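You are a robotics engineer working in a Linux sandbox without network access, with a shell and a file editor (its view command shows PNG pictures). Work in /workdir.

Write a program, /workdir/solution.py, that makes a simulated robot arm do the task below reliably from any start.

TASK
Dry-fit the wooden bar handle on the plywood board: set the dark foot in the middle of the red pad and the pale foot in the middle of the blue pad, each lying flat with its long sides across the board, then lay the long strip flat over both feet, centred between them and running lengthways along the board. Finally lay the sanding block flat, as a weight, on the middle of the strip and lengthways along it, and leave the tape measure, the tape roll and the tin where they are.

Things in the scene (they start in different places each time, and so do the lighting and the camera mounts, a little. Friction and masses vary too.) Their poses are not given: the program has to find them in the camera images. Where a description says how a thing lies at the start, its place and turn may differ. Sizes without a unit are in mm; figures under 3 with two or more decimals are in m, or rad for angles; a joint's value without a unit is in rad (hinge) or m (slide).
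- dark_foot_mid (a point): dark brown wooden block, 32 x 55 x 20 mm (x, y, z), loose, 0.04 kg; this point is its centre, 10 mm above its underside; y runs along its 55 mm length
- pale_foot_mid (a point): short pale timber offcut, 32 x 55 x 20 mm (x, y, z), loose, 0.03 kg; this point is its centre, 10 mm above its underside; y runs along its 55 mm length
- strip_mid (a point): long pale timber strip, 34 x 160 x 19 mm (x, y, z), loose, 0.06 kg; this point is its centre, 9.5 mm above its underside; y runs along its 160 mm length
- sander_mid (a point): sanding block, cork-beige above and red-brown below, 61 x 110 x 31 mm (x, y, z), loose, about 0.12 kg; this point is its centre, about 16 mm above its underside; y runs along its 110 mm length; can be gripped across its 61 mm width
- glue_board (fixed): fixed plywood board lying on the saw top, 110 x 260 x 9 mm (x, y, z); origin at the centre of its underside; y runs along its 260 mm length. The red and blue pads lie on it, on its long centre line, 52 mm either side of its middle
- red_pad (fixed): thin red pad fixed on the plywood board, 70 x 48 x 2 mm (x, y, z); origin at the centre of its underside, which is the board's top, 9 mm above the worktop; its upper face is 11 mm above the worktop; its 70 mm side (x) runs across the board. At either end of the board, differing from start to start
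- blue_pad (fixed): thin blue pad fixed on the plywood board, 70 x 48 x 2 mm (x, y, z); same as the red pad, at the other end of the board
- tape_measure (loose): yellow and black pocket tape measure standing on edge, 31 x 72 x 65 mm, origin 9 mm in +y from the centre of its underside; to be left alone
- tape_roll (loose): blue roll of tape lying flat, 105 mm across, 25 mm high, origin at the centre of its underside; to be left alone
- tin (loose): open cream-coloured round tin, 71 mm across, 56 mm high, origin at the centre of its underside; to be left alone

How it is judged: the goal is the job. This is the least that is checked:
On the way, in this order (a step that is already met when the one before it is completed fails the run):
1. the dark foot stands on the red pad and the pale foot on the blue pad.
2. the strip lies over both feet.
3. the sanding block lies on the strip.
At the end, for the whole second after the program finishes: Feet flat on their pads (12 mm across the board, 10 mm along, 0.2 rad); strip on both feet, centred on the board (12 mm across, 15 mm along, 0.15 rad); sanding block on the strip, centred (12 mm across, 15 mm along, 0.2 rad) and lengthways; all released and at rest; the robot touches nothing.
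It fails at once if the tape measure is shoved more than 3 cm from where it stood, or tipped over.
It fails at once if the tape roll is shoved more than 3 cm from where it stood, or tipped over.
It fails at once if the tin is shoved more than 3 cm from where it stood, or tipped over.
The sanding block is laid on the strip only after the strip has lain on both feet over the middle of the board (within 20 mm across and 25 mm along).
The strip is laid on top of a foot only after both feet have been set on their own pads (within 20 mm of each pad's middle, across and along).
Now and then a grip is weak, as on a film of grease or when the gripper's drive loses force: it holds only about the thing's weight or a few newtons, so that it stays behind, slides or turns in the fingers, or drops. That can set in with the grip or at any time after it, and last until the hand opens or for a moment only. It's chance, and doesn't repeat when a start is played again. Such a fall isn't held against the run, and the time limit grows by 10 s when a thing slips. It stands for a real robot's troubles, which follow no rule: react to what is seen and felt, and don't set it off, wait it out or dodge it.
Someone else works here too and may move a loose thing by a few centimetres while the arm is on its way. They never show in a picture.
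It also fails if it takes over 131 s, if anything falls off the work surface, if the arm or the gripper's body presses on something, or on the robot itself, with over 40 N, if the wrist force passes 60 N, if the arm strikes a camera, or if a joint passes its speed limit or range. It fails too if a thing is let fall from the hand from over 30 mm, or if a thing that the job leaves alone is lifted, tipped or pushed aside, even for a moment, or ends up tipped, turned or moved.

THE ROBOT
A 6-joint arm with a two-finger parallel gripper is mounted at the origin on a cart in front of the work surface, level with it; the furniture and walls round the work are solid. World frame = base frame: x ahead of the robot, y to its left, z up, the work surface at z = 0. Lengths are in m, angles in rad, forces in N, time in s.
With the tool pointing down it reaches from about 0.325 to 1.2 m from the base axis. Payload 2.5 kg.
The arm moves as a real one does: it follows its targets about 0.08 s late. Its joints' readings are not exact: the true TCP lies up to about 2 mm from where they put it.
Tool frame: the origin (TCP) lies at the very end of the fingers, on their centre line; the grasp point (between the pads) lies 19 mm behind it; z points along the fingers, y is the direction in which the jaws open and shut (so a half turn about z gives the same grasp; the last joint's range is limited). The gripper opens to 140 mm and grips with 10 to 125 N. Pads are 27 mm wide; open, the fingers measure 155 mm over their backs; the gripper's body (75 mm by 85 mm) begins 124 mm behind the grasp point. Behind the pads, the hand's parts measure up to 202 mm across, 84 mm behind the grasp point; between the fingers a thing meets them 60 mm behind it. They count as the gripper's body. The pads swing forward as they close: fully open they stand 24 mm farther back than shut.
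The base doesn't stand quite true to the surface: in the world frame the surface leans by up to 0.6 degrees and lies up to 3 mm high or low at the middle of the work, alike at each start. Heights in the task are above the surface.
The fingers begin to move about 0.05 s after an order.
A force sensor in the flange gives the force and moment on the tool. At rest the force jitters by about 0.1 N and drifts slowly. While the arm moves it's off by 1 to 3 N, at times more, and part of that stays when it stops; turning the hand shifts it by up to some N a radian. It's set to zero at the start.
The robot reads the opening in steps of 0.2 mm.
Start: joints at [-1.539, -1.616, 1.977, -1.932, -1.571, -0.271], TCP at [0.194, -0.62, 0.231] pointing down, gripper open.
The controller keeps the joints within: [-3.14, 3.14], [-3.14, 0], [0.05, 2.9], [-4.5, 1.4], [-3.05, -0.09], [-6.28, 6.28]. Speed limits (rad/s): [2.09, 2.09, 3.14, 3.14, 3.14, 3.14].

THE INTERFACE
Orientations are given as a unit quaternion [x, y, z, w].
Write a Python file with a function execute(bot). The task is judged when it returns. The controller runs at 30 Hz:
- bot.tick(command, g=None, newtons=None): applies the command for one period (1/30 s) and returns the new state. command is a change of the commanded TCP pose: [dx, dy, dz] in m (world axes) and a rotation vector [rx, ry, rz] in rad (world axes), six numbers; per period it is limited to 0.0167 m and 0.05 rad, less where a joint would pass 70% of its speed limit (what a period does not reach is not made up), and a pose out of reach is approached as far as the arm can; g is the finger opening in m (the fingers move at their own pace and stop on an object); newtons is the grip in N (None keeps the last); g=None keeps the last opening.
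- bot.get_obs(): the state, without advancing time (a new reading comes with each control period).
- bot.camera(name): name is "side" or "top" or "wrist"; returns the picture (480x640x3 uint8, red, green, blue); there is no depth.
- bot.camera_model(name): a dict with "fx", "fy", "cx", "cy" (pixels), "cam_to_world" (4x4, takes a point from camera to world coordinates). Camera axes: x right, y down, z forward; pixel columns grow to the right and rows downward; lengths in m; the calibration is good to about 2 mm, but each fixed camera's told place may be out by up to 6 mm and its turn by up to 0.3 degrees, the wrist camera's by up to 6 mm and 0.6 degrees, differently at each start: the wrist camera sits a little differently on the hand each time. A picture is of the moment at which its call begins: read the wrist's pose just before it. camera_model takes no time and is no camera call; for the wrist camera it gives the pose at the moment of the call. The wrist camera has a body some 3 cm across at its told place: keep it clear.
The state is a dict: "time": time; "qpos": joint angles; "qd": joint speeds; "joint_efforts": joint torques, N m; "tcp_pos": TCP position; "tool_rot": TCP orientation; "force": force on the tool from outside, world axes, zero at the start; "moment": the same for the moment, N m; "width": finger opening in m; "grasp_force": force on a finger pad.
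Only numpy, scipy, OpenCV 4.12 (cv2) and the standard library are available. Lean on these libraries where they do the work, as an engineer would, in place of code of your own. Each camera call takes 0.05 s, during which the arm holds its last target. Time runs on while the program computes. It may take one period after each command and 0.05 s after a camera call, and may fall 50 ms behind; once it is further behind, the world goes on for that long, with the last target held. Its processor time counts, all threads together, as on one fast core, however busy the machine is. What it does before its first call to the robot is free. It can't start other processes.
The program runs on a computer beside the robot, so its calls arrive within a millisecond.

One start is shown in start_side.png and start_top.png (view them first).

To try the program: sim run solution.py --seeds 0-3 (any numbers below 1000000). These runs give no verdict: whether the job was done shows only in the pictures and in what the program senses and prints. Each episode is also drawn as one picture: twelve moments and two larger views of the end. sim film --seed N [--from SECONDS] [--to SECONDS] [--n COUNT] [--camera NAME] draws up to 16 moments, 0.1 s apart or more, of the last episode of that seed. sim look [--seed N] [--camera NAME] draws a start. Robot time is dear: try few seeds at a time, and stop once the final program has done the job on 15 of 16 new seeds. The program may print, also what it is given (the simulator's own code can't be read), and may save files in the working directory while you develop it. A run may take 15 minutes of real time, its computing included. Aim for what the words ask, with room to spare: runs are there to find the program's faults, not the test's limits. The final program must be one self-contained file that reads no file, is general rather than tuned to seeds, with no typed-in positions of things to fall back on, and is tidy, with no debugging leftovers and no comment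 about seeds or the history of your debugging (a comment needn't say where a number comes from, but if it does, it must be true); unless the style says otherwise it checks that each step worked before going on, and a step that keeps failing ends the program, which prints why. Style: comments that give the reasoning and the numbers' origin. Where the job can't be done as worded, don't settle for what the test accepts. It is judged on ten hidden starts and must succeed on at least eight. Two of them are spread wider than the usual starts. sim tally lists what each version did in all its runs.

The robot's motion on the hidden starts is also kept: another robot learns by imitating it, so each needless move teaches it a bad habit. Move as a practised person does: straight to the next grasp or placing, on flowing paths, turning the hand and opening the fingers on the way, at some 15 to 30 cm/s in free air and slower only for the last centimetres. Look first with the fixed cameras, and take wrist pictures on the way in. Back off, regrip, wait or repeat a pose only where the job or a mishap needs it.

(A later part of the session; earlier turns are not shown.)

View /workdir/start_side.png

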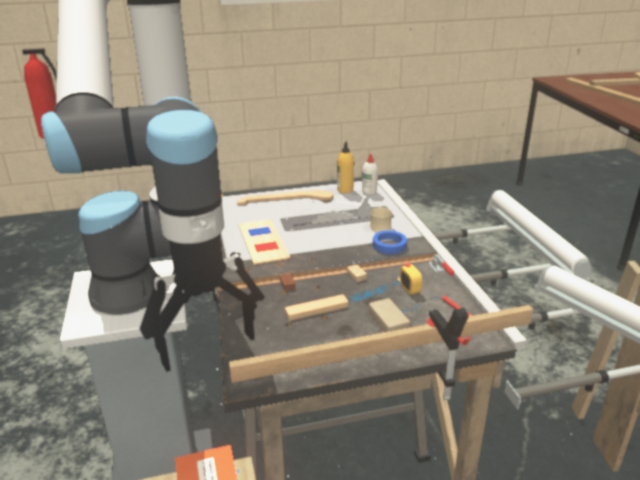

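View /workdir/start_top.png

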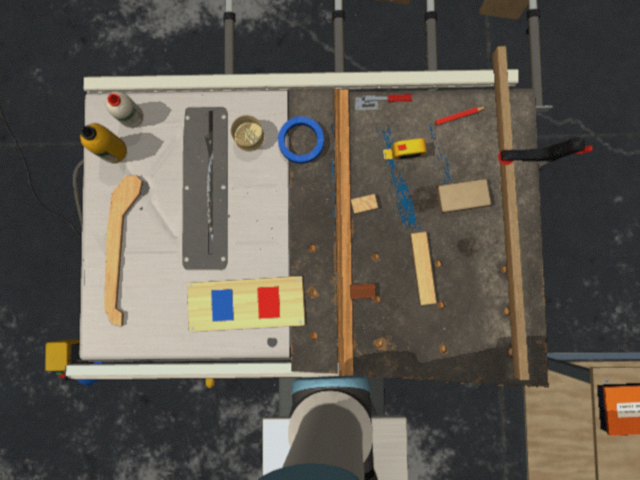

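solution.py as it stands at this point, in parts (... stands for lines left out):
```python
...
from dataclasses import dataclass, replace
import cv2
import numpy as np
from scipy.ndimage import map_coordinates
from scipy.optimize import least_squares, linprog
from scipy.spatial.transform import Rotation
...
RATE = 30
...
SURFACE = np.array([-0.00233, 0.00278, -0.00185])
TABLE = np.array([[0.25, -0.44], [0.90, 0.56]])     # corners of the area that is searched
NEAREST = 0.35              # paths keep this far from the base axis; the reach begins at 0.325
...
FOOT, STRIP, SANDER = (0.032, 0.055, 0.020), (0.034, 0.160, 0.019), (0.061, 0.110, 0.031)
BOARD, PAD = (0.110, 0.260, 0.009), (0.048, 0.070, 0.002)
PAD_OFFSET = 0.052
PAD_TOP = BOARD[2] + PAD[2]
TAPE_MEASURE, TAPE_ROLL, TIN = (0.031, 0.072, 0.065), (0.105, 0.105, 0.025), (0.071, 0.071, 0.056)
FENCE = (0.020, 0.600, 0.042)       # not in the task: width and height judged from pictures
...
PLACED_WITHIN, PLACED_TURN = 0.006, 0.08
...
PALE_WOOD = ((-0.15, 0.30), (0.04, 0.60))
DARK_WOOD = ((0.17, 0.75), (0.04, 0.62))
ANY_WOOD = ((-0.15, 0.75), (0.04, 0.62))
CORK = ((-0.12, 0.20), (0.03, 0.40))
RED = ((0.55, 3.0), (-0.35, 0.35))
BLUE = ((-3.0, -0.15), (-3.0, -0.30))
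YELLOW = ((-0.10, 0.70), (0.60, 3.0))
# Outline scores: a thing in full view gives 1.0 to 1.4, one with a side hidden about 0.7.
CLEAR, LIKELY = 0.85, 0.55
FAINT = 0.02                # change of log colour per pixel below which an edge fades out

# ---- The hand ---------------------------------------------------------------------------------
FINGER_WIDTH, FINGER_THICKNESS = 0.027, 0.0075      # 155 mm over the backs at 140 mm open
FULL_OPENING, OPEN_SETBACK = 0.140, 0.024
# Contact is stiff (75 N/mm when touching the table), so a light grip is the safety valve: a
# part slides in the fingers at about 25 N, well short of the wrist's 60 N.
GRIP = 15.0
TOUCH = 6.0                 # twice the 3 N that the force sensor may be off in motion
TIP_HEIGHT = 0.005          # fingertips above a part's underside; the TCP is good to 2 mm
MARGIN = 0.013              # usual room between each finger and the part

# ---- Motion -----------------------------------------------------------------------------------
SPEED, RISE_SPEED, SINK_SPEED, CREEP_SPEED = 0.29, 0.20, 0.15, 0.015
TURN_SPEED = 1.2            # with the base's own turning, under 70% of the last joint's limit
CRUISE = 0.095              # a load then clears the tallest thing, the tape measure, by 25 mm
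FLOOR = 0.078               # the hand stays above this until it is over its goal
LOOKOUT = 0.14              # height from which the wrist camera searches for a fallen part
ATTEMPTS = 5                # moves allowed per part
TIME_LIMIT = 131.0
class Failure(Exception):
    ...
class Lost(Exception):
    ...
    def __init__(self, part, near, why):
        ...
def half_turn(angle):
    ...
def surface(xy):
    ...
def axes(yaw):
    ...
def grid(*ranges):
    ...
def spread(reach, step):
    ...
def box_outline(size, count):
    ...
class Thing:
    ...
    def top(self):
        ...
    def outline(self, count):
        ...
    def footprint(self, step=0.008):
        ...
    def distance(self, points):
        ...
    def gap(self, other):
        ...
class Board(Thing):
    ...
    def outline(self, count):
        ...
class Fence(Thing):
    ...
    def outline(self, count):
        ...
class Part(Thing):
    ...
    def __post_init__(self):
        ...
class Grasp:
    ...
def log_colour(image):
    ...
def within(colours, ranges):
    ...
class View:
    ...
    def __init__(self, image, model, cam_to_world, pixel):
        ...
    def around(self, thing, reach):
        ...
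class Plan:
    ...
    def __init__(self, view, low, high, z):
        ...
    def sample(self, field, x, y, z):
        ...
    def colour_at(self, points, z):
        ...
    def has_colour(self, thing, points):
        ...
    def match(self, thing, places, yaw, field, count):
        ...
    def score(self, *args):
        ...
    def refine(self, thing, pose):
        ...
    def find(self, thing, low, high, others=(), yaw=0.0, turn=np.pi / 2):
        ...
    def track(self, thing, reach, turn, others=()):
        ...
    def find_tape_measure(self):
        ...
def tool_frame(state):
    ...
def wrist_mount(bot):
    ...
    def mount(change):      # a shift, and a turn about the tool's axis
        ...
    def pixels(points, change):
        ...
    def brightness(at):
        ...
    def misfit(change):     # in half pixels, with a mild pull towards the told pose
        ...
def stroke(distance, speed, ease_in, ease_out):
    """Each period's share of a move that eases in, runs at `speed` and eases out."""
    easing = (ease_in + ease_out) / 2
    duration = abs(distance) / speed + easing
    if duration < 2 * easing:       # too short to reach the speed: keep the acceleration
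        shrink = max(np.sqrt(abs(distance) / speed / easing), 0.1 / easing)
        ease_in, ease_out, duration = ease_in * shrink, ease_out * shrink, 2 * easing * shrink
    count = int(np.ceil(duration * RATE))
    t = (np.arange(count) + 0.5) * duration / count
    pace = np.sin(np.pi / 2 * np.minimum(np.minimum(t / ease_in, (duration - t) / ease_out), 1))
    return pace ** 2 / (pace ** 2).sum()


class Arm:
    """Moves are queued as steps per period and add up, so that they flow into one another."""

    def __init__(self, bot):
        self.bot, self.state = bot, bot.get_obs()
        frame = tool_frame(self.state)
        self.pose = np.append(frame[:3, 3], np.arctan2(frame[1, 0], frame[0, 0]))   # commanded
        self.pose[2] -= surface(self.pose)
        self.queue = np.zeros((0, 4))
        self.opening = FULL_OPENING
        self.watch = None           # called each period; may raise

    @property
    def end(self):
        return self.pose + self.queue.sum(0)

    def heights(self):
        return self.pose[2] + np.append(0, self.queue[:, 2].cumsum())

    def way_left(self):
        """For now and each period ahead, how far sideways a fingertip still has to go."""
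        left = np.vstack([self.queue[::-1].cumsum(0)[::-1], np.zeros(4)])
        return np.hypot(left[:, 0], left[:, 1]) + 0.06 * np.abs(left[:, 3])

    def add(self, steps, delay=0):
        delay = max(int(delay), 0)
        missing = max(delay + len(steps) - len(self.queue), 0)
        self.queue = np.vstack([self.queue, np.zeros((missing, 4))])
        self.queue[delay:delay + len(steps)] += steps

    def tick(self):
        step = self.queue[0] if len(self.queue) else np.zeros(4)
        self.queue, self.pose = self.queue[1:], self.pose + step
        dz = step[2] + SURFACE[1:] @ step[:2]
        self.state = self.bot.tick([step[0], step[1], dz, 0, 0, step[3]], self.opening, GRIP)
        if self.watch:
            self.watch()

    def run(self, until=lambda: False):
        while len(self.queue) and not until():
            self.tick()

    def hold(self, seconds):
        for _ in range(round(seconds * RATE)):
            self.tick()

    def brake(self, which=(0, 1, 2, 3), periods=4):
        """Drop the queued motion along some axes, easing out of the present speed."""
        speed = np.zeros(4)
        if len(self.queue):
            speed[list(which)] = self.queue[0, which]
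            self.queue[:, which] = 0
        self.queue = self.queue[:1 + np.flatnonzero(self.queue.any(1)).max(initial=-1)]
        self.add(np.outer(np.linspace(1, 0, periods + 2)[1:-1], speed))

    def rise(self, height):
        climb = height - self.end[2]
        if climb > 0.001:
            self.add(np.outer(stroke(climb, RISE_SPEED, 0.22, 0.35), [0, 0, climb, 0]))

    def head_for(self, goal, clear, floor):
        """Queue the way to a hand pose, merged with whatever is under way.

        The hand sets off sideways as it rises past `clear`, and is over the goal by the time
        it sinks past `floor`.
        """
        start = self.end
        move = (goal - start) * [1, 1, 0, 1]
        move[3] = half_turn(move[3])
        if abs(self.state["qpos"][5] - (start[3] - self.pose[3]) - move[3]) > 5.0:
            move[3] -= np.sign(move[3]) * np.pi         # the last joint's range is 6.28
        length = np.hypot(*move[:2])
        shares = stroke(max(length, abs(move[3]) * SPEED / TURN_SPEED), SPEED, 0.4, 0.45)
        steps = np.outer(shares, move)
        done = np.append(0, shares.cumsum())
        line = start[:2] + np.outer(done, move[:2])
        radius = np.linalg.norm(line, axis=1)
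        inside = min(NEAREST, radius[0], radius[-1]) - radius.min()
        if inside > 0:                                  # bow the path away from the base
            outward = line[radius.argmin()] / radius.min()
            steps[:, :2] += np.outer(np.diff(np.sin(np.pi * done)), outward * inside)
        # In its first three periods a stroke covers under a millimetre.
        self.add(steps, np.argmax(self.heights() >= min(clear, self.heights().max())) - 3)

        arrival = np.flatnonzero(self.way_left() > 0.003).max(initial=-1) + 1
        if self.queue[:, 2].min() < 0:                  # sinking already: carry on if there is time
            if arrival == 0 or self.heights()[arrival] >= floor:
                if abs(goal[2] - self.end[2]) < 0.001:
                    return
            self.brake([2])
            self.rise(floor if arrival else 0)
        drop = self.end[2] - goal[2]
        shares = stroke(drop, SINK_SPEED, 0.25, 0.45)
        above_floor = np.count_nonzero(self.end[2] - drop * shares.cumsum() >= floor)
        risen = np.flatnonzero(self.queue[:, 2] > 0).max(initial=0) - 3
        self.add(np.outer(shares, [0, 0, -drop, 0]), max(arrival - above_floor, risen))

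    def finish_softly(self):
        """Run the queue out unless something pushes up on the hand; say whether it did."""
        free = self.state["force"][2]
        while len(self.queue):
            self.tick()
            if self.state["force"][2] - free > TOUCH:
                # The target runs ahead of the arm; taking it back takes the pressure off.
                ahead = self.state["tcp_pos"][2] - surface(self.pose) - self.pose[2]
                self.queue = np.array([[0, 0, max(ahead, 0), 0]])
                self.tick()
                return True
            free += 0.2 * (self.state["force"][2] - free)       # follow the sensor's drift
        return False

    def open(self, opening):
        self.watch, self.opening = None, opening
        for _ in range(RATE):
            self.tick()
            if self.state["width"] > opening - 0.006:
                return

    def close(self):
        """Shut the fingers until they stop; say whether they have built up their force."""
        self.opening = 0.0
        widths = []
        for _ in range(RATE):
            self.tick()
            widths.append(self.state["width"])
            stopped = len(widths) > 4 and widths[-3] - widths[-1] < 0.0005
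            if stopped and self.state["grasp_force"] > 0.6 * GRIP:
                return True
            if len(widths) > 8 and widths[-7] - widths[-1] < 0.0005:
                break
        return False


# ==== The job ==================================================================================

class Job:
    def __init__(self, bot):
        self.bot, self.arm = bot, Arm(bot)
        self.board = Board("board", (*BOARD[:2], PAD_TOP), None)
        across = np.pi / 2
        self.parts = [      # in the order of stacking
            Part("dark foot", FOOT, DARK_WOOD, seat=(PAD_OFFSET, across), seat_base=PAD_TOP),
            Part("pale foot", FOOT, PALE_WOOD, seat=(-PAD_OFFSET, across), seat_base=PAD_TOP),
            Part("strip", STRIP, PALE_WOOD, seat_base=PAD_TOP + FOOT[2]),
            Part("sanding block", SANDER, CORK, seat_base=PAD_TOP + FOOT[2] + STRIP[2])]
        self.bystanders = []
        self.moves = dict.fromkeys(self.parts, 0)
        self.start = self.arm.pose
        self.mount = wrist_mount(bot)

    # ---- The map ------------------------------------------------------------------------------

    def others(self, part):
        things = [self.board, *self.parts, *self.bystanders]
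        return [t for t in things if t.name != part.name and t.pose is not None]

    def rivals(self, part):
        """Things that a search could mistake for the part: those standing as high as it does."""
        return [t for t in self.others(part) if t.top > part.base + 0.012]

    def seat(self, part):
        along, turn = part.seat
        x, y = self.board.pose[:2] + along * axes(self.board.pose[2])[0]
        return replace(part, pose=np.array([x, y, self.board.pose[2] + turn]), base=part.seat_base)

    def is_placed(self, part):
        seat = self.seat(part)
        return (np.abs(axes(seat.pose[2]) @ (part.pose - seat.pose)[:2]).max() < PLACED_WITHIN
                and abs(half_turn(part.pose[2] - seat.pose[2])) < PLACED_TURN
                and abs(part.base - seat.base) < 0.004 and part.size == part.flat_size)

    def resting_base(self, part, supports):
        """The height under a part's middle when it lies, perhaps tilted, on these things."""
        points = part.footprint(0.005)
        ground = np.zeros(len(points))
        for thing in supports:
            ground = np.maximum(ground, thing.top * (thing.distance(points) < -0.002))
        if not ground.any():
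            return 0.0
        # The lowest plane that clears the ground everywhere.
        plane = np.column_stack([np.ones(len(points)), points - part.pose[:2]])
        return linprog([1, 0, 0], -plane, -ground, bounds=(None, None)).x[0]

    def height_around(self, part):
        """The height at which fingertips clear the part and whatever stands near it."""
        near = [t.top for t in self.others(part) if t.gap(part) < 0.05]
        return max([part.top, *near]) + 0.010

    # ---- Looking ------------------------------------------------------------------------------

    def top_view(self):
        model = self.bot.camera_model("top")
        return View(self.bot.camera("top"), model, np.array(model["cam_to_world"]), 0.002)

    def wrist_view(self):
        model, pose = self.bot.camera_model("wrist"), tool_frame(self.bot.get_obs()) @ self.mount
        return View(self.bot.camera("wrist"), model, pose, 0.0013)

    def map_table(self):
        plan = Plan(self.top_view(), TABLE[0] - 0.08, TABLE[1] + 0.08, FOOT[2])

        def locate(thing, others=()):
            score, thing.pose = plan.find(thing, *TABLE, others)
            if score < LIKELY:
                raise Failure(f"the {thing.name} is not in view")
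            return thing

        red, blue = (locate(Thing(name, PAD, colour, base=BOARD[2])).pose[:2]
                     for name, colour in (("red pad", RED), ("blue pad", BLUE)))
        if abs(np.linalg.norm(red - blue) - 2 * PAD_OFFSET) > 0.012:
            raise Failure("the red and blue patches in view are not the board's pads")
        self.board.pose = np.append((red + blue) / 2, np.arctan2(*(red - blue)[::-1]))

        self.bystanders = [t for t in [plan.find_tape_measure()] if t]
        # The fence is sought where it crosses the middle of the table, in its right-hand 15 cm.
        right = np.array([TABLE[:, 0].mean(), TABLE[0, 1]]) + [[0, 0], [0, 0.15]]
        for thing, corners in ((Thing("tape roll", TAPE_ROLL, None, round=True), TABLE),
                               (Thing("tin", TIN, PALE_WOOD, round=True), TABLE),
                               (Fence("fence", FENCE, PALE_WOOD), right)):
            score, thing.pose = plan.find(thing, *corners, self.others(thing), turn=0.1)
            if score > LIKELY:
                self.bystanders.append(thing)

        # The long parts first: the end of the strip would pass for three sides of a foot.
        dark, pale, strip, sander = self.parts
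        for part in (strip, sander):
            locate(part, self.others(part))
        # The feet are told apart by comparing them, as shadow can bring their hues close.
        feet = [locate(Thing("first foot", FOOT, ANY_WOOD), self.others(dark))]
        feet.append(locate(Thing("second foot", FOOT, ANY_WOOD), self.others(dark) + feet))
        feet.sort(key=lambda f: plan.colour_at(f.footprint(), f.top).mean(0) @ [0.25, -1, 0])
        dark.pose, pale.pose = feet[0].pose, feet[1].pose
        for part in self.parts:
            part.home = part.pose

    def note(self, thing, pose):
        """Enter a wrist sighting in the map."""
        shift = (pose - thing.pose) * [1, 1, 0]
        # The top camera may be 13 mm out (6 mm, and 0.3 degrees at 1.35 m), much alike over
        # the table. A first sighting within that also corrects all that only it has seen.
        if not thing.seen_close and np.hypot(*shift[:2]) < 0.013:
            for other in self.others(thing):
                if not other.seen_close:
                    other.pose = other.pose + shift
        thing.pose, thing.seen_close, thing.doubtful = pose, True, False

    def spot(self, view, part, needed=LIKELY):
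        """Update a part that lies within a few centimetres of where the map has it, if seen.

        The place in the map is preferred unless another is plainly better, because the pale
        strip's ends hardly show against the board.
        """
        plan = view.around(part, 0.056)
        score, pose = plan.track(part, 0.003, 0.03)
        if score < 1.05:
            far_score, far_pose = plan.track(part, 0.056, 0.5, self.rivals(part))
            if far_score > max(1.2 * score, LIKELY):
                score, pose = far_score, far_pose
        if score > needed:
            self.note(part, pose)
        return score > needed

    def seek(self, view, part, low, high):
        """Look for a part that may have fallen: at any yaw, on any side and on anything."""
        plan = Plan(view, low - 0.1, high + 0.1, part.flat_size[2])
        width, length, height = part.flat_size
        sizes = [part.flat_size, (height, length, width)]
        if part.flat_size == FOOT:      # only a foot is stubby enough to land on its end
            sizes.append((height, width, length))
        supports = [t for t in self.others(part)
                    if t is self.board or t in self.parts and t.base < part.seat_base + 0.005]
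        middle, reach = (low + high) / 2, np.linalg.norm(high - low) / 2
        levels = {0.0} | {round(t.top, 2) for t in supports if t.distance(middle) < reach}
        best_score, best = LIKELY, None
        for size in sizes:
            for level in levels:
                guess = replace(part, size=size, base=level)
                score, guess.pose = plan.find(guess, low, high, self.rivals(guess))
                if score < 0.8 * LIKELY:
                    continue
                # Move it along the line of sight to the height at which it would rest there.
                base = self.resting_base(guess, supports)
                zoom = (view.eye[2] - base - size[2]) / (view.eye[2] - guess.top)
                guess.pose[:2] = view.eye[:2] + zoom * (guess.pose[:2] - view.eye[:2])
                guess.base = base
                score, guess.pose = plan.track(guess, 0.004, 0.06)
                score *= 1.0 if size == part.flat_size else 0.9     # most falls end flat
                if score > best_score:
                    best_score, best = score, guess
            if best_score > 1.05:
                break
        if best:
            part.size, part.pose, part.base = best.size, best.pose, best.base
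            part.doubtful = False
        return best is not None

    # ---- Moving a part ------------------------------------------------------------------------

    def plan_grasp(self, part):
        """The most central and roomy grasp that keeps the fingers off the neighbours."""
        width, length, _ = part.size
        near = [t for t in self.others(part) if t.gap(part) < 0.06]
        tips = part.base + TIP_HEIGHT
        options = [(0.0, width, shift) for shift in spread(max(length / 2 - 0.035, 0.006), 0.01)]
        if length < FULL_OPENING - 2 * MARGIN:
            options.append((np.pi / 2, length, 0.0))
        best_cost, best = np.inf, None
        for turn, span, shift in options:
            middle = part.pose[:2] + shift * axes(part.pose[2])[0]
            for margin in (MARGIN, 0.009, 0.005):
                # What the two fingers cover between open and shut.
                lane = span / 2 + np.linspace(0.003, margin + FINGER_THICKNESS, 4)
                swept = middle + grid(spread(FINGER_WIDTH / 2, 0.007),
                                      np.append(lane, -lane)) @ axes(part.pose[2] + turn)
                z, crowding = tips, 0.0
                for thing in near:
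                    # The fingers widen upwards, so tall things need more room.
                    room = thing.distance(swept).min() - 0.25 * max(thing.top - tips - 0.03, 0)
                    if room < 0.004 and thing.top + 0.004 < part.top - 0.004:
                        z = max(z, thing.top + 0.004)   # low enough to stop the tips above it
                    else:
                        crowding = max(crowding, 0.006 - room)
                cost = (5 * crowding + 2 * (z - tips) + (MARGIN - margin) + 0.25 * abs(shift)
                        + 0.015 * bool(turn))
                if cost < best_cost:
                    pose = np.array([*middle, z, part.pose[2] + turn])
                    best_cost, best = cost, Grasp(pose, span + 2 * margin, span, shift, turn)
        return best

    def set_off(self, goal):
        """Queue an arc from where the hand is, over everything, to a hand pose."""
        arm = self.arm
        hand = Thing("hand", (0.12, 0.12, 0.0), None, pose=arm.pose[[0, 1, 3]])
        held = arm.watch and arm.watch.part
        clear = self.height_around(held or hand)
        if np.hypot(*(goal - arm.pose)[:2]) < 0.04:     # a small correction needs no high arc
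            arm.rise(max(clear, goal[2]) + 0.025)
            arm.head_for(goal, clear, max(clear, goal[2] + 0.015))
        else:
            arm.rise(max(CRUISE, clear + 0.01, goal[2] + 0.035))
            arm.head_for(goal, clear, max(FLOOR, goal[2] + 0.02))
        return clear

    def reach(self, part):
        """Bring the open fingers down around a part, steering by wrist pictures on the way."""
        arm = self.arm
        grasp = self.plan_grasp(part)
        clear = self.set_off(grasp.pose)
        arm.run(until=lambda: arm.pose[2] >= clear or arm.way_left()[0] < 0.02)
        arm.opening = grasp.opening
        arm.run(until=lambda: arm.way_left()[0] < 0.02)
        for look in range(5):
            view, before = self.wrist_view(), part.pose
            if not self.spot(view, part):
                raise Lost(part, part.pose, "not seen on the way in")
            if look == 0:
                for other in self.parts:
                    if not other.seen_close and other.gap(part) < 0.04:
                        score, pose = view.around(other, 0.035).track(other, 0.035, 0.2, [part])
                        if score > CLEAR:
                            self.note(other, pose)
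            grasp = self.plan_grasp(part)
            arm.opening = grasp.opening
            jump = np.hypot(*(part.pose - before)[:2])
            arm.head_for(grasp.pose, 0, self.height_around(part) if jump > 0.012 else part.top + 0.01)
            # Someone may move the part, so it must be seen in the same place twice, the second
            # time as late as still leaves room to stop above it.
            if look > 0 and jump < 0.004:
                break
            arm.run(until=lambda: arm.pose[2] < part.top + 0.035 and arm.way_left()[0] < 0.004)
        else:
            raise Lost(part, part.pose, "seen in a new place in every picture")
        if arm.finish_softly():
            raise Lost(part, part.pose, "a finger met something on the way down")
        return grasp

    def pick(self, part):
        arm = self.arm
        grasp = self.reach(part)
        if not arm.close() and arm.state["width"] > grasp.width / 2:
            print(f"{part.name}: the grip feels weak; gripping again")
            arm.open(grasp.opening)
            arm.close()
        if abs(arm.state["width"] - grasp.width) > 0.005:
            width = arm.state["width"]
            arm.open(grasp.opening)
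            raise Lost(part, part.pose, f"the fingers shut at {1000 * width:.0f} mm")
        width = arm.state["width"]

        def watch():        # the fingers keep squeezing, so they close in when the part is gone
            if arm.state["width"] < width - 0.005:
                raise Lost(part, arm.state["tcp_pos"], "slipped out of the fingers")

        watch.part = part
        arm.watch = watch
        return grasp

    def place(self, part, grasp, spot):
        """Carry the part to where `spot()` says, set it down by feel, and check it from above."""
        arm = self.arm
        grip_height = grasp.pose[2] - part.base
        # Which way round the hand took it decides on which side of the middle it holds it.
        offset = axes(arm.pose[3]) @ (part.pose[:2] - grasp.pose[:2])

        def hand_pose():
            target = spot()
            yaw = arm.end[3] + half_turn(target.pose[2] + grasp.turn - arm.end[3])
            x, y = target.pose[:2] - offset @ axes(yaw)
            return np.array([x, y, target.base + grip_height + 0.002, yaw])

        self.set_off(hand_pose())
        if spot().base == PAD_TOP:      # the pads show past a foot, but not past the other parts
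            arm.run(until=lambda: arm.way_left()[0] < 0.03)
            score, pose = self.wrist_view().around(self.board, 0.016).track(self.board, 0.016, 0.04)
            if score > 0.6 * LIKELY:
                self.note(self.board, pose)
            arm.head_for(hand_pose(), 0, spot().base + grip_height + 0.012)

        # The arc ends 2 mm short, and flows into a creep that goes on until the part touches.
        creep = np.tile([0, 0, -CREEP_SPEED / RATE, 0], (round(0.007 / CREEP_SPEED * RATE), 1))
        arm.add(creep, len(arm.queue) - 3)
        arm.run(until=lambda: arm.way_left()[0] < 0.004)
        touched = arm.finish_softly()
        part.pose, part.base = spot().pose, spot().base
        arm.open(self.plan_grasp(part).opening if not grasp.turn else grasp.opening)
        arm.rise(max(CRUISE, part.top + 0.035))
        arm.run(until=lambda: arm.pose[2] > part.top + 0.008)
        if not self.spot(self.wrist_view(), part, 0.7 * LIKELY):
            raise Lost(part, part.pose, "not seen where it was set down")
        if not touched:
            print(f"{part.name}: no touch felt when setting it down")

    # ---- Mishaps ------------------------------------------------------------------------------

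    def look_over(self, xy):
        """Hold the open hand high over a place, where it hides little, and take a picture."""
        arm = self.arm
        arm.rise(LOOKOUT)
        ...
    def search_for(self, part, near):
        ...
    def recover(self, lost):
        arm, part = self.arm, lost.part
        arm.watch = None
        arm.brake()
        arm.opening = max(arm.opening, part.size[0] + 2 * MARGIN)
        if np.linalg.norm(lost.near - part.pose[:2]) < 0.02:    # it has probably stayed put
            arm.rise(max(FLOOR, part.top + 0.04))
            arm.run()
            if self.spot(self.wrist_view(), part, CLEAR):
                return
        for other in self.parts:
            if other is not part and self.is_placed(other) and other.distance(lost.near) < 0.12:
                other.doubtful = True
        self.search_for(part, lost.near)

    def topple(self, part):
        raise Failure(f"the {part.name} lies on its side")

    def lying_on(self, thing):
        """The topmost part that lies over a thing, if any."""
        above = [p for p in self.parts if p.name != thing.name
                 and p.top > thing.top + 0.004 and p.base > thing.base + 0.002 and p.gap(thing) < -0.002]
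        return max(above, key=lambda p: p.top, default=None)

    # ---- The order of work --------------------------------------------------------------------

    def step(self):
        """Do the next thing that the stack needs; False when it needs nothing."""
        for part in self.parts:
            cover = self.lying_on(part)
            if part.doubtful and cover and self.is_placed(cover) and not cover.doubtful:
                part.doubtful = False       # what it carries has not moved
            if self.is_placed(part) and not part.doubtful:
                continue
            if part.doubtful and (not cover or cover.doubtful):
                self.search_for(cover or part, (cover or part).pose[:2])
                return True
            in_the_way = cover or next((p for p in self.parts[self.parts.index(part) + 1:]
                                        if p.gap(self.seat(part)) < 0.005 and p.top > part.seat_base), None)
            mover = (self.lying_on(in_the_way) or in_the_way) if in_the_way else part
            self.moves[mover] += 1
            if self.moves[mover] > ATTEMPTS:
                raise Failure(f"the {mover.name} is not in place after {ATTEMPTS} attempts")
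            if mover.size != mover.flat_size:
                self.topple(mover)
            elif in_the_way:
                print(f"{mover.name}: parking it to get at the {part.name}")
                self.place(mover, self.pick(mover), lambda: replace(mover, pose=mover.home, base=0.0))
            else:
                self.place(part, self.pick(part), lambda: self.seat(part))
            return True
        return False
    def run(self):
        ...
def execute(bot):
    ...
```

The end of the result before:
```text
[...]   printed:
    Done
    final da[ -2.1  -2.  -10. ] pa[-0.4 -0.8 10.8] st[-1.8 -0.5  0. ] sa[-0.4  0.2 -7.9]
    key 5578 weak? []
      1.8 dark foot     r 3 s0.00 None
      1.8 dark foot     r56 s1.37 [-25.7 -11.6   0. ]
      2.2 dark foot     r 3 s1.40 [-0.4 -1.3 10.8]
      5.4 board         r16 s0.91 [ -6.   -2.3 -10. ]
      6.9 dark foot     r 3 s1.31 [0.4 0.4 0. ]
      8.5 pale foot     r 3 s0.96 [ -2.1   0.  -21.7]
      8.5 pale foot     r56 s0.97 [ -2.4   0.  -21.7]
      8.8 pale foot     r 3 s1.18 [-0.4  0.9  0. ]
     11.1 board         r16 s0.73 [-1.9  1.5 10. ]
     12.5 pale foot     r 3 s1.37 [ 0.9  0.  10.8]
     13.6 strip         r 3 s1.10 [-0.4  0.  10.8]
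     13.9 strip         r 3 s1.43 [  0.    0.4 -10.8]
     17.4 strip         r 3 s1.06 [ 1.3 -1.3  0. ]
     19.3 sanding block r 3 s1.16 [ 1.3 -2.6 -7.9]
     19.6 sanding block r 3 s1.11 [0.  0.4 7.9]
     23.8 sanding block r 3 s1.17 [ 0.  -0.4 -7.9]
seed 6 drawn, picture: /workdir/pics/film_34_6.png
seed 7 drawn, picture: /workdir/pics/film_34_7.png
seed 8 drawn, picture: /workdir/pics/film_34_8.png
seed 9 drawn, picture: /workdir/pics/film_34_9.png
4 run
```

```bash
cd /workdir; cat > plot.py <<'E'
import pickle,sys,cv2,numpy as np
T,I,L,M=pickle.load(open(f'data/r_{sys.argv[1]}.pk','rb'))
W=1700;im=np.full((1000,W,3),255,'u1');t=T[:,0];X=(t/t[-1]*(W-20)+10)
v=np.gradient(T[:,1:4],t,axis=0)
def pl(y,y0,sc,c):cv2.polylines(im,[np.int32(np.c_[X,y0-y*sc])],False,c,1,cv2.LINE_AA);cv2.line(im,(0,y0),(W,y0),(180,)*3)
pl(T[:,3],250,1000,(0,0,0));pl(T[:,7],250,1000,(0,160,0));pl(np.linalg.norm(v,axis=1),480,600,(255,0,0));pl(np.hypot(v[:,0],v[:,1]),480,600,(0,0,255));pl(T[:,6],640,4,(0,0,0));pl(T[:,8],640,4,(0,160,0))
for n,o,m,_ in I: x=int(o['time']/t[-1]*(W-20)+10);cv2.line(im,(x,0),(x,640),(0,200,255))
for s in range(int(t[-1])+1):cv2.putText(im,str(s),(int(s/t[-1]*(W-20)+5),660),0,.4,(0,0,0))
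cv2.polylines(im,[np.int32(np.c_[700-T[:,2]*1400,990-T[:,3]*1400])],False,(0,0,0),1,cv2.LINE_AA)
cv2.imwrite('a.png',im)
E
python3 plot.py 4125; python3 -c "
import pickle,numpy as np
np.set_printoptions(precision=4,suppress=True,linewidth=150)
T=pickle.load(open('data/r_4125.pk','rb'))[0]
print(T[(T[:,0]>4.95)&(T[:,0]<6.6)][:,[0,3,6,7,8,11]])"
```

View /workdir/a.png

View /workdir/pics/film_34_7.png

```text
[[ 4.975   0.0936  0.4831  0.0312 15.113  -0.    ]
 [ 5.0083  0.0936  0.2859  0.0312 15.113  -0.0001]
 [ 5.0417  0.0935 -0.2253  0.0312 15.1139 -0.0005]
 [ 5.125   0.0931  0.1635  0.0312 15.1206 -0.0012]
 [ 5.1583  0.0926  0.021   0.0312 15.1195 -0.0022]
 [ 5.1917  0.0914  1.1516  0.0316  8.0596 -0.0032]
 [ 5.225   0.0893  1.5283  0.0316  7.3648 -0.0041]
 [ 5.2583  0.0862  1.9237  0.0316  6.6264 -0.0048]
 [ 5.2917  0.0823  0.3012  0.0316  6.4787 -0.005 ]
 [ 5.325   0.0776  0.2312  0.0316  6.4207 -0.005 ]
 [ 5.3583  0.0728 -0.5047  0.0316  6.4021 -0.005 ]
 [ 5.3917  0.0678 -0.2211  0.0316  6.395  -0.005 ]
 [ 5.425   0.0628 -0.3146  0.0316  6.3913 -0.005 ]
 [ 5.4583  0.0577 -0.0137  0.0316  6.3891 -0.005 ]
 [ 5.4917  0.0527 -0.3745  0.0316  6.3874 -0.0049]
 [ 5.525   0.0477  0.5696  0.0316  6.3873 -0.0047]
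 [ 5.5583  0.0429 -0.7528  0.0316  6.3872 -0.0044]
 [ 5.5917  0.0382 -1.7043  0.0316  6.387  -0.004 ]
 [ 5.625   0.0339 -1.053   0.0316  6.3864 -0.0035]
 [ 5.6583  0.0299 -1.3156  0.0316  6.3865 -0.0029]
 [ 5.6917  0.0265 -1.294   0.0316  6.3863 -0.0023]
 [ 5.725   0.0235 -0.8916  0.0316  6.3866 -0.0018]
 [ 5.7583  0.0211 -0.7221  0.0316  6.3865 -0.0012]
 [ 5.7917  0.0193 -0.7427  0.0316  6.3879 -0.0008]
 [ 5.825   0.018  -0.3119  0.0316  6.3879 -0.0009]
 [ 5.8583  0.017   0.1301  0.0316  6.3879 -0.0006]
 [ 5.8917  0.0162 -0.1939  0.0316  6.3872 -0.0005]
 [ 5.925   0.0156 -0.2783  0.0316  6.3878 -0.0005]
 [ 5.9583  0.015  -0.1186  0.0316  6.3882 -0.0005]
 [ 5.9917  0.0145  0.049   0.0316  6.3884 -0.0005]
 [ 6.025   0.014   1.1332  0.0316  6.4375 -0.0005]
 [ 6.0583  0.0135  0.8961  0.0316  6.4169 -0.0005]
 [ 6.0917  0.0131  0.9353  0.0316  6.3965 -0.0005]
 [ 6.125   0.0126  0.8814  0.0316  6.398  -0.0005]
 [ 6.1583  0.0121  1.1151  0.0316  6.3973 -0.0005]
 [ 6.1917  0.0116  0.9038  0.0316  6.3947 -0.0005]
 [ 6.225   0.0111  0.9757  0.0316  6.3979 -0.0005]
 [ 6.2583  0.0106  1.2878  0.0316  6.3951 -0.0005]
 [ 6.2917  0.0103 26.6789  0.0314 16.4574  0.    ]
 [ 6.325   0.0102  0.5573  0.0335  0.      0.    ]
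 [ 6.3583  0.0099  0.52    0.0413  0.      0.    ]
 [ 6.3917  0.0096  0.5011  0.0495  0.      0.    ]
 [ 6.425   0.0096  0.5396  0.0568  0.      0.    ]
 [ 6.4583  0.0095  0.5232  0.0578  0.      0.0001]
 [ 6.4917  0.0096  0.3473  0.058   0.      0.0007]
 [ 6.525   0.0099 -0.5805  0.058   0.      0.0019]
 [ 6.5583  0.0108 -1.1196  0.058   0.      0.0033]
 [ 6.5917  0.0127 -1.7686  0.058   0.      0.0047]]
```

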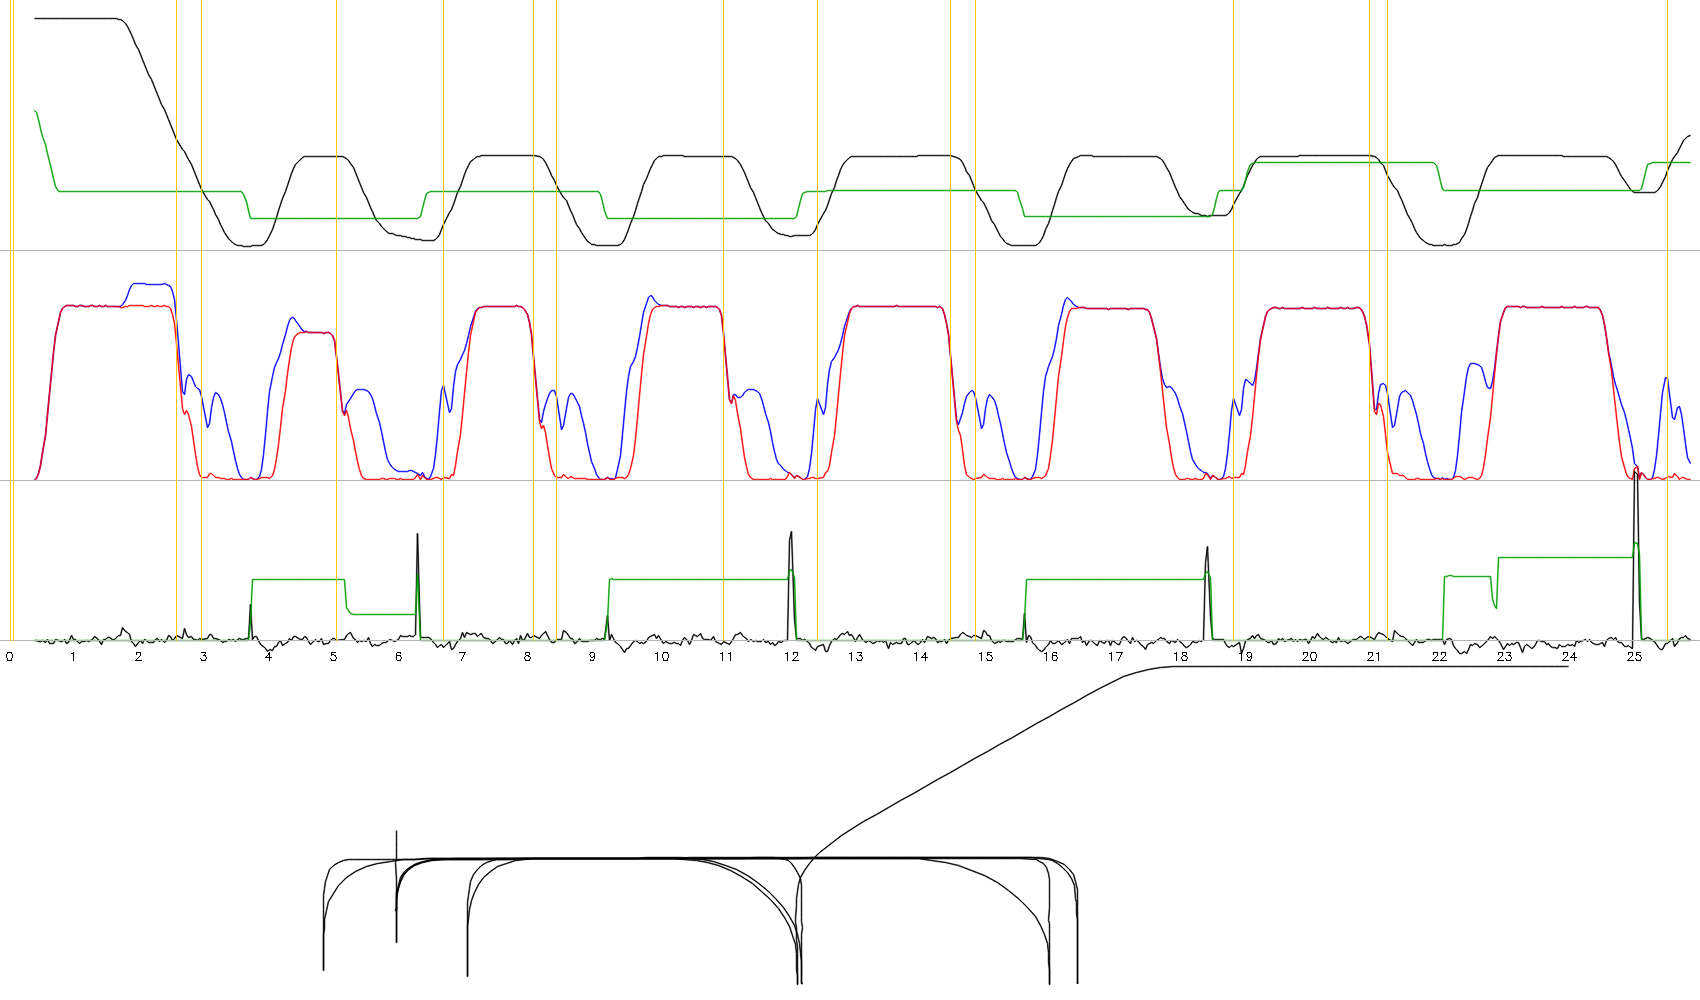

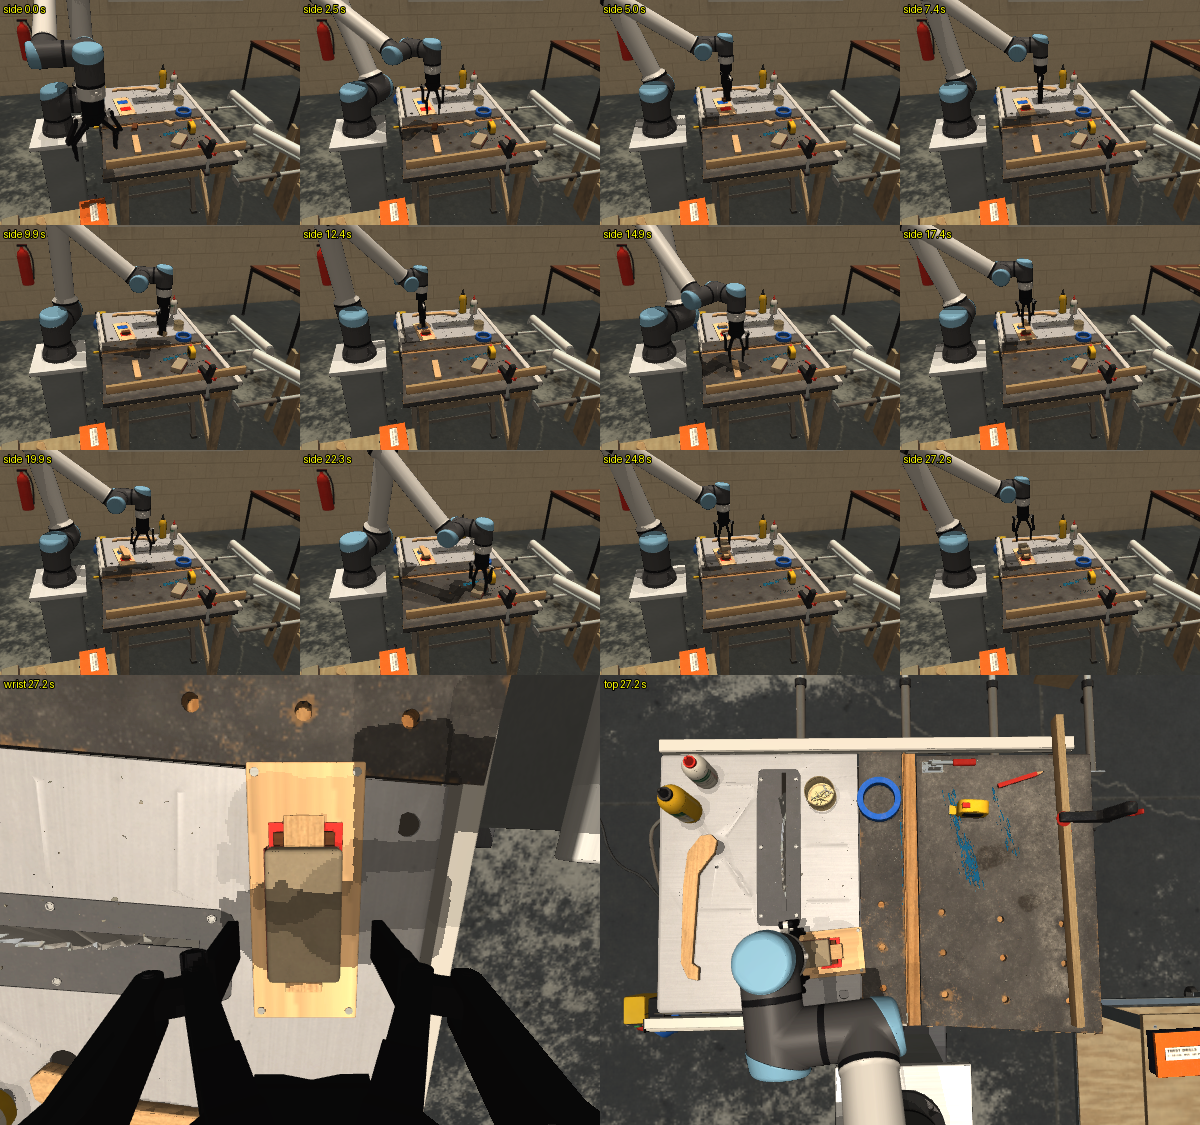

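```bash
cd /workdir; python3 - <<'E'
exec(open('ed.py').read())
between("# Contact is stiff","MARGIN = ",'''# Contact is stiff (75 N/mm when touching the table), so a light grip is the safety valve: a
# part that meets its seat early slides in the fingers well short of the wrist's 60 N.
GRIP = 12.0
TOUCH = 6.0                 # twice the 3 N that the force sensor may be off in motion
TIP_HEIGHT = 0.006          # fingertips above a part's underside; the TCP is good to 2 mm
''')
rep('''        self.watch = None           # called each period; may raise
''','''        self.load = None            # the part in the fingers
        self.slackened = False      # whether the grip on it has been felt to weaken
''')
rep('''        if self.watch:
            self.watch()
''','''        if self.load:
            self.slackened |= self.state["grasp_force"] < 0.7 * GRIP
            # The fingers keep squeezing, so they shut when the part is gone. Only that counts
            # as lost: opening on a part that has merely shifted would drop it.
            if self.state["width"] < 0.010:
                part, self.load = self.load, None
                raise Lost(part, self.state["tcp_pos"], "slipped out of the fingers")
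''')
rep("self.watch, self.opening = None, opening","self.load, self.opening = None, opening")
between("    def set_off(self","    def reach(",'''    def set_off(self, goal, floor=FLOOR):
        """Queue an arc from where the hand is, over everything, to a hand pose."""
        arm = self.arm
        clear = self.height_around(arm.load or Thing("hand", (0.12, 0.04, 0), None, pose=arm.pose[[0, 1, 3]]))
        if np.hypot(*(goal - arm.pose)[:2]) < 0.04:     # a small correction needs no high arc
            floor = max(clear, goal[2] + 0.015)
            arm.rise(floor + 0.02)
        else:
            arm.rise(max(CRUISE, clear + 0.01, floor + 0.01))
        arm.head_for(goal, clear, floor)
        return clear

''')
rep("        clear = self.set_off(grasp.pose)\n","        clear = self.set_off(grasp.pose, max(FLOOR, part.top + 0.04))\n")
between("        width = arm.state[\"width\"]\n\n        def watch","    def place(",'''        arm.load, arm.slackened = part, False
        return grasp

''')
between("    def place(self","    # ---- Mishaps",'''    def place(self, part, grasp, target):
        """Carry the part to where `target()` says, set it down by feel, and check it from above."""
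        arm = self.arm
        grip_height = grasp.pose[2] - part.base
        offset = axes(arm.pose[3]) @ (part.pose - grasp.pose[:3])[:2]   # of its middle, in the hand

        def hand_pose(above):
            goal = target()
            yaw = arm.end[3] + half_turn(goal.pose[2] + grasp.turn - arm.end[3])
            x, y = goal.pose[:2] - offset @ axes(yaw)
            return np.array([x, y, goal.base + grip_height + above, yaw])

        floor = grip_height + max(self.height_around(replace(target(), size=(*part.size[:2], 0.01))), 0.035)
        self.set_off(hand_pose(0.002), floor)
        if target().base == PAD_TOP:    # the pads show past a foot, but not past the long parts
            arm.run(until=lambda: arm.way_left()[0] < 0.04)
            score, pose = self.wrist_view().around(self.board, 0.016).track(self.board, 0.016, 0.04)
            if score > 0.8 * LIKELY:
                self.note(self.board, pose)
            arm.head_for(hand_pose(0.002), 0, floor - 0.015)
        arm.run(until=lambda: arm.way_left()[0] < 0.01)

        # The arc ends 2 mm short and flows into a creep that stops at the touch. It goes at most
        # 2.5 mm too deep, so that the fingertips stay clear even if the part slides up in them.
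        if arm.slackened:               # the part may hang lower now: creep from higher up
            arm.head_for(hand_pose(0.012), 0, floor - 0.015)
        depth = arm.end[2] - hand_pose(-0.0025)[2]
        arm.add(np.outer(stroke(depth, CREEP_SPEED, 0.05, 0.05), [0, 0, -depth, 0]), len(arm.queue) - 4)
        arm.finish_softly()

        part.pose, part.base = target().pose, target().base
        arm.open(grasp.width + 2 * MARGIN)
        arm.rise(max(CRUISE, part.top + 0.035))
        arm.run(until=lambda: arm.pose[2] > part.top + 0.008)
        if not self.spot(self.wrist_view(), part, 0.7 * LIKELY):
            raise Lost(part, part.pose, "not seen where it was set down")

''')
rep('''        arm.watch = None
        arm.brake()''','''        arm.brake()''')
rep("arm.rise(max(FLOOR, part.top + 0.04))\n            arm.run()","arm.rise(part.top + 0.045)\n            arm.run()")
between("    def topple(","    def lying_on",'''    def topple(self, part):
        """Lay flat a part that stands on its side or end, by a push near its top edge."""
        arm = self.arm
        view = self.look_over(part.pose[:2])
        if not self.spot(view, part):
            raise Lost(part, part.pose, "not seen standing")
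        thick, length, tall = part.size
        across = axes(part.pose[2])[1]

        def beside(distance, width):
            return replace(part, size=(width, length, 0), pose=part.pose + distance * np.append(across, 0))

        def merit(side):
            if part.flat_size == SANDER:    # the side that is pushed ends on top: not the red one
                edge = beside(0.38 * thick * side, 0.001).footprint()
                return view.around(part, 0).colour_at(edge, part.top)[:, 1].mean()
            swept = beside(side * (tall - 0.025) / 2, thick + tall + 0.025)     # finger and fall
            return min(t.gap(swept) for t in self.others(part) if t.top > part.base + 0.003)

        side = max((1, -1), key=merit)
        start = part.pose[:2] - side * across * (thick / 2 + FINGER_THICKNESS + 0.006)
        arm.opening = 0.0
        self.set_off(np.array([*start, part.top - 0.007, part.pose[2]]), part.top + 0.02)
        if not arm.finish_softly():
            # Forward by more than its thickness takes it past its balance; rising with the edge
            # that is pushed keeps the finger's friction from holding it down.
            push = np.array([*(side * across * (thick + 0.014)), 0.006, 0])
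            arm.add(np.outer(stroke(thick + 0.014, 0.06, 0.15, 0.15), push))
            arm.finish_softly()
        self.search_for(part, part.pose[:2] + side * across * (thick + tall) / 2)

''')
save()
E
cat solution.py rec_body.py > dev.py; sim run dev.py --seeds 10-17
```

```text
seed 10: ran (25.07 s, 0.21 s of it while the program computed)
  peaks (forces smoothed over 0.04 s; joint_speed as a share of its limit): {'wrist_N': 19.09, 'joint_speed': 0.32}
  printed:
    Done
    final da[ 0.4 -0.6 -3.3] pa[ -0.4   0.4 -10.8] st[0.  0.4 5.4] sa[-0.4  0.4  7.9]
    key 4686 weak? []
seed 11: ran (28.04 s, 0.17 s of it while the program computed)
  peaks (forces smoothed over 0.04 s; joint_speed as a share of its limit): {'wrist_N': 23.34, 'joint_speed': 0.38}
  printed:
    Done
    final da[ -4.   -4.5 -22.5] pa[-0.8 -0.9 21.7] st[ 1.8 -0.8 10.8] sa[ 1.3  0.1 30. ]
    key 6582 weak? []
seed 12: ran (28.82 s, 0.33 s of it while the program computed)
  peaks (forces smoothed over 0.04 s; joint_speed as a share of its limit): {'wrist_N': 22.34, 'joint_speed': 0.4}
  printed:
    Done
    final da[-0.4  0.2 -2.5] pa[ -0.4   1.3 -21.7] st[-0.4  0.5  0. ] sa[0.  0.4 0. ]
    key 6483 weak? []
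seed 13: ran (26.73 s, 0.2 s of it while the program computed)
  peaks (forces smoothed over 0.04 s; joint_speed as a share of its limit): {'wrist_N': 18.99, 'joint_speed': 0.58}; upsets: ['dark_foot was moved 32 mm at 2.1 s']
  printed:
    Done
    final da[-0.3  1.6  2.5] pa[0.  0.4 0. ] st[1.3 0.3 0. ] sa[ 0.4 -0.5  0. ]
    key 3470 weak? []
seed 14: ran (25.67 s, 0.31 s of it while the program computed)
  peaks (forces smoothed over 0.04 s; joint_speed as a share of its limit): {'wrist_N': 21.16, 'joint_speed': 0.49}
  printed:
    Done
    final da[ -3.   -0.4 -16.7] pa[ -0.4   0.2 -10.8] st[-1.4 -0.6 -5.4] sa[-1.1 -0.8 -6.4]
    key 6384 weak? []
seed 15: ran (27.23 s, 0.22 s of it while the program computed)
  peaks (forces smoothed over 0.04 s; joint_speed as a share of its limit): {'wrist_N': 16.55, 'joint_speed': 0.46}
  printed:
    Done
    final da[-3.1 -1.8 -6.7] pa[-0.4 -1.3  0. ] st[ 1.5 -3.3 62.5] sa[ 0.5 -0.4  0. ]
    key 4712 weak? [10.6]
seed 16: ran (25.42 s, 0.33 s of it while the program computed)
  peaks (forces smoothed over 0.04 s; joint_speed as a share of its limit): {'wrist_N': 19.95, 'joint_speed': 0.41}; upsets: ['dark_foot was moved 20 mm at 1.8 s']
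  printed:
    Done
    final da[-1.5 -1.   0. ] pa[ 0.   0.  10.8] st[ 0.9 -0.2  5.4] sa[-0.5 -0.3  7.9]
    key 5551 weak? [3.9]
seed 17: ran (26.16 s, 0.46 s of it while the program computed)
  peaks (forces smoothed over 0.04 s; joint_speed as a share of its limit): {'wrist_N': 16.41, 'joint_speed': 0.57}
  printed:
    Done
    final da[-1.7 -0.1 16.7] pa[-0.2 -1.3 10.8] st[-0.9 -0.3 -5.4] sa[-0.9 -0.3 -7.9]
    key 4495 weak? []
seed 10 drawn, picture: /workdir/pics/film_42_10.png
seed 11 drawn, picture: /workdir/pics/film_42_11.png
seed 12 drawn, picture: /workdir/pics/film_42_12.png
seed 13 drawn, picture: /workdir/pics/film_42_13.png
seed 14 drawn, picture: /workdir/pics/film_42_14.png
seed 15 drawn, picture: /workdir/pics/film_42_15.png
seed 16 drawn, picture: /workdir/pics/film_42_16.png
seed 17 drawn, picture: /workdir/pics/film_42_17.png
8 run
```

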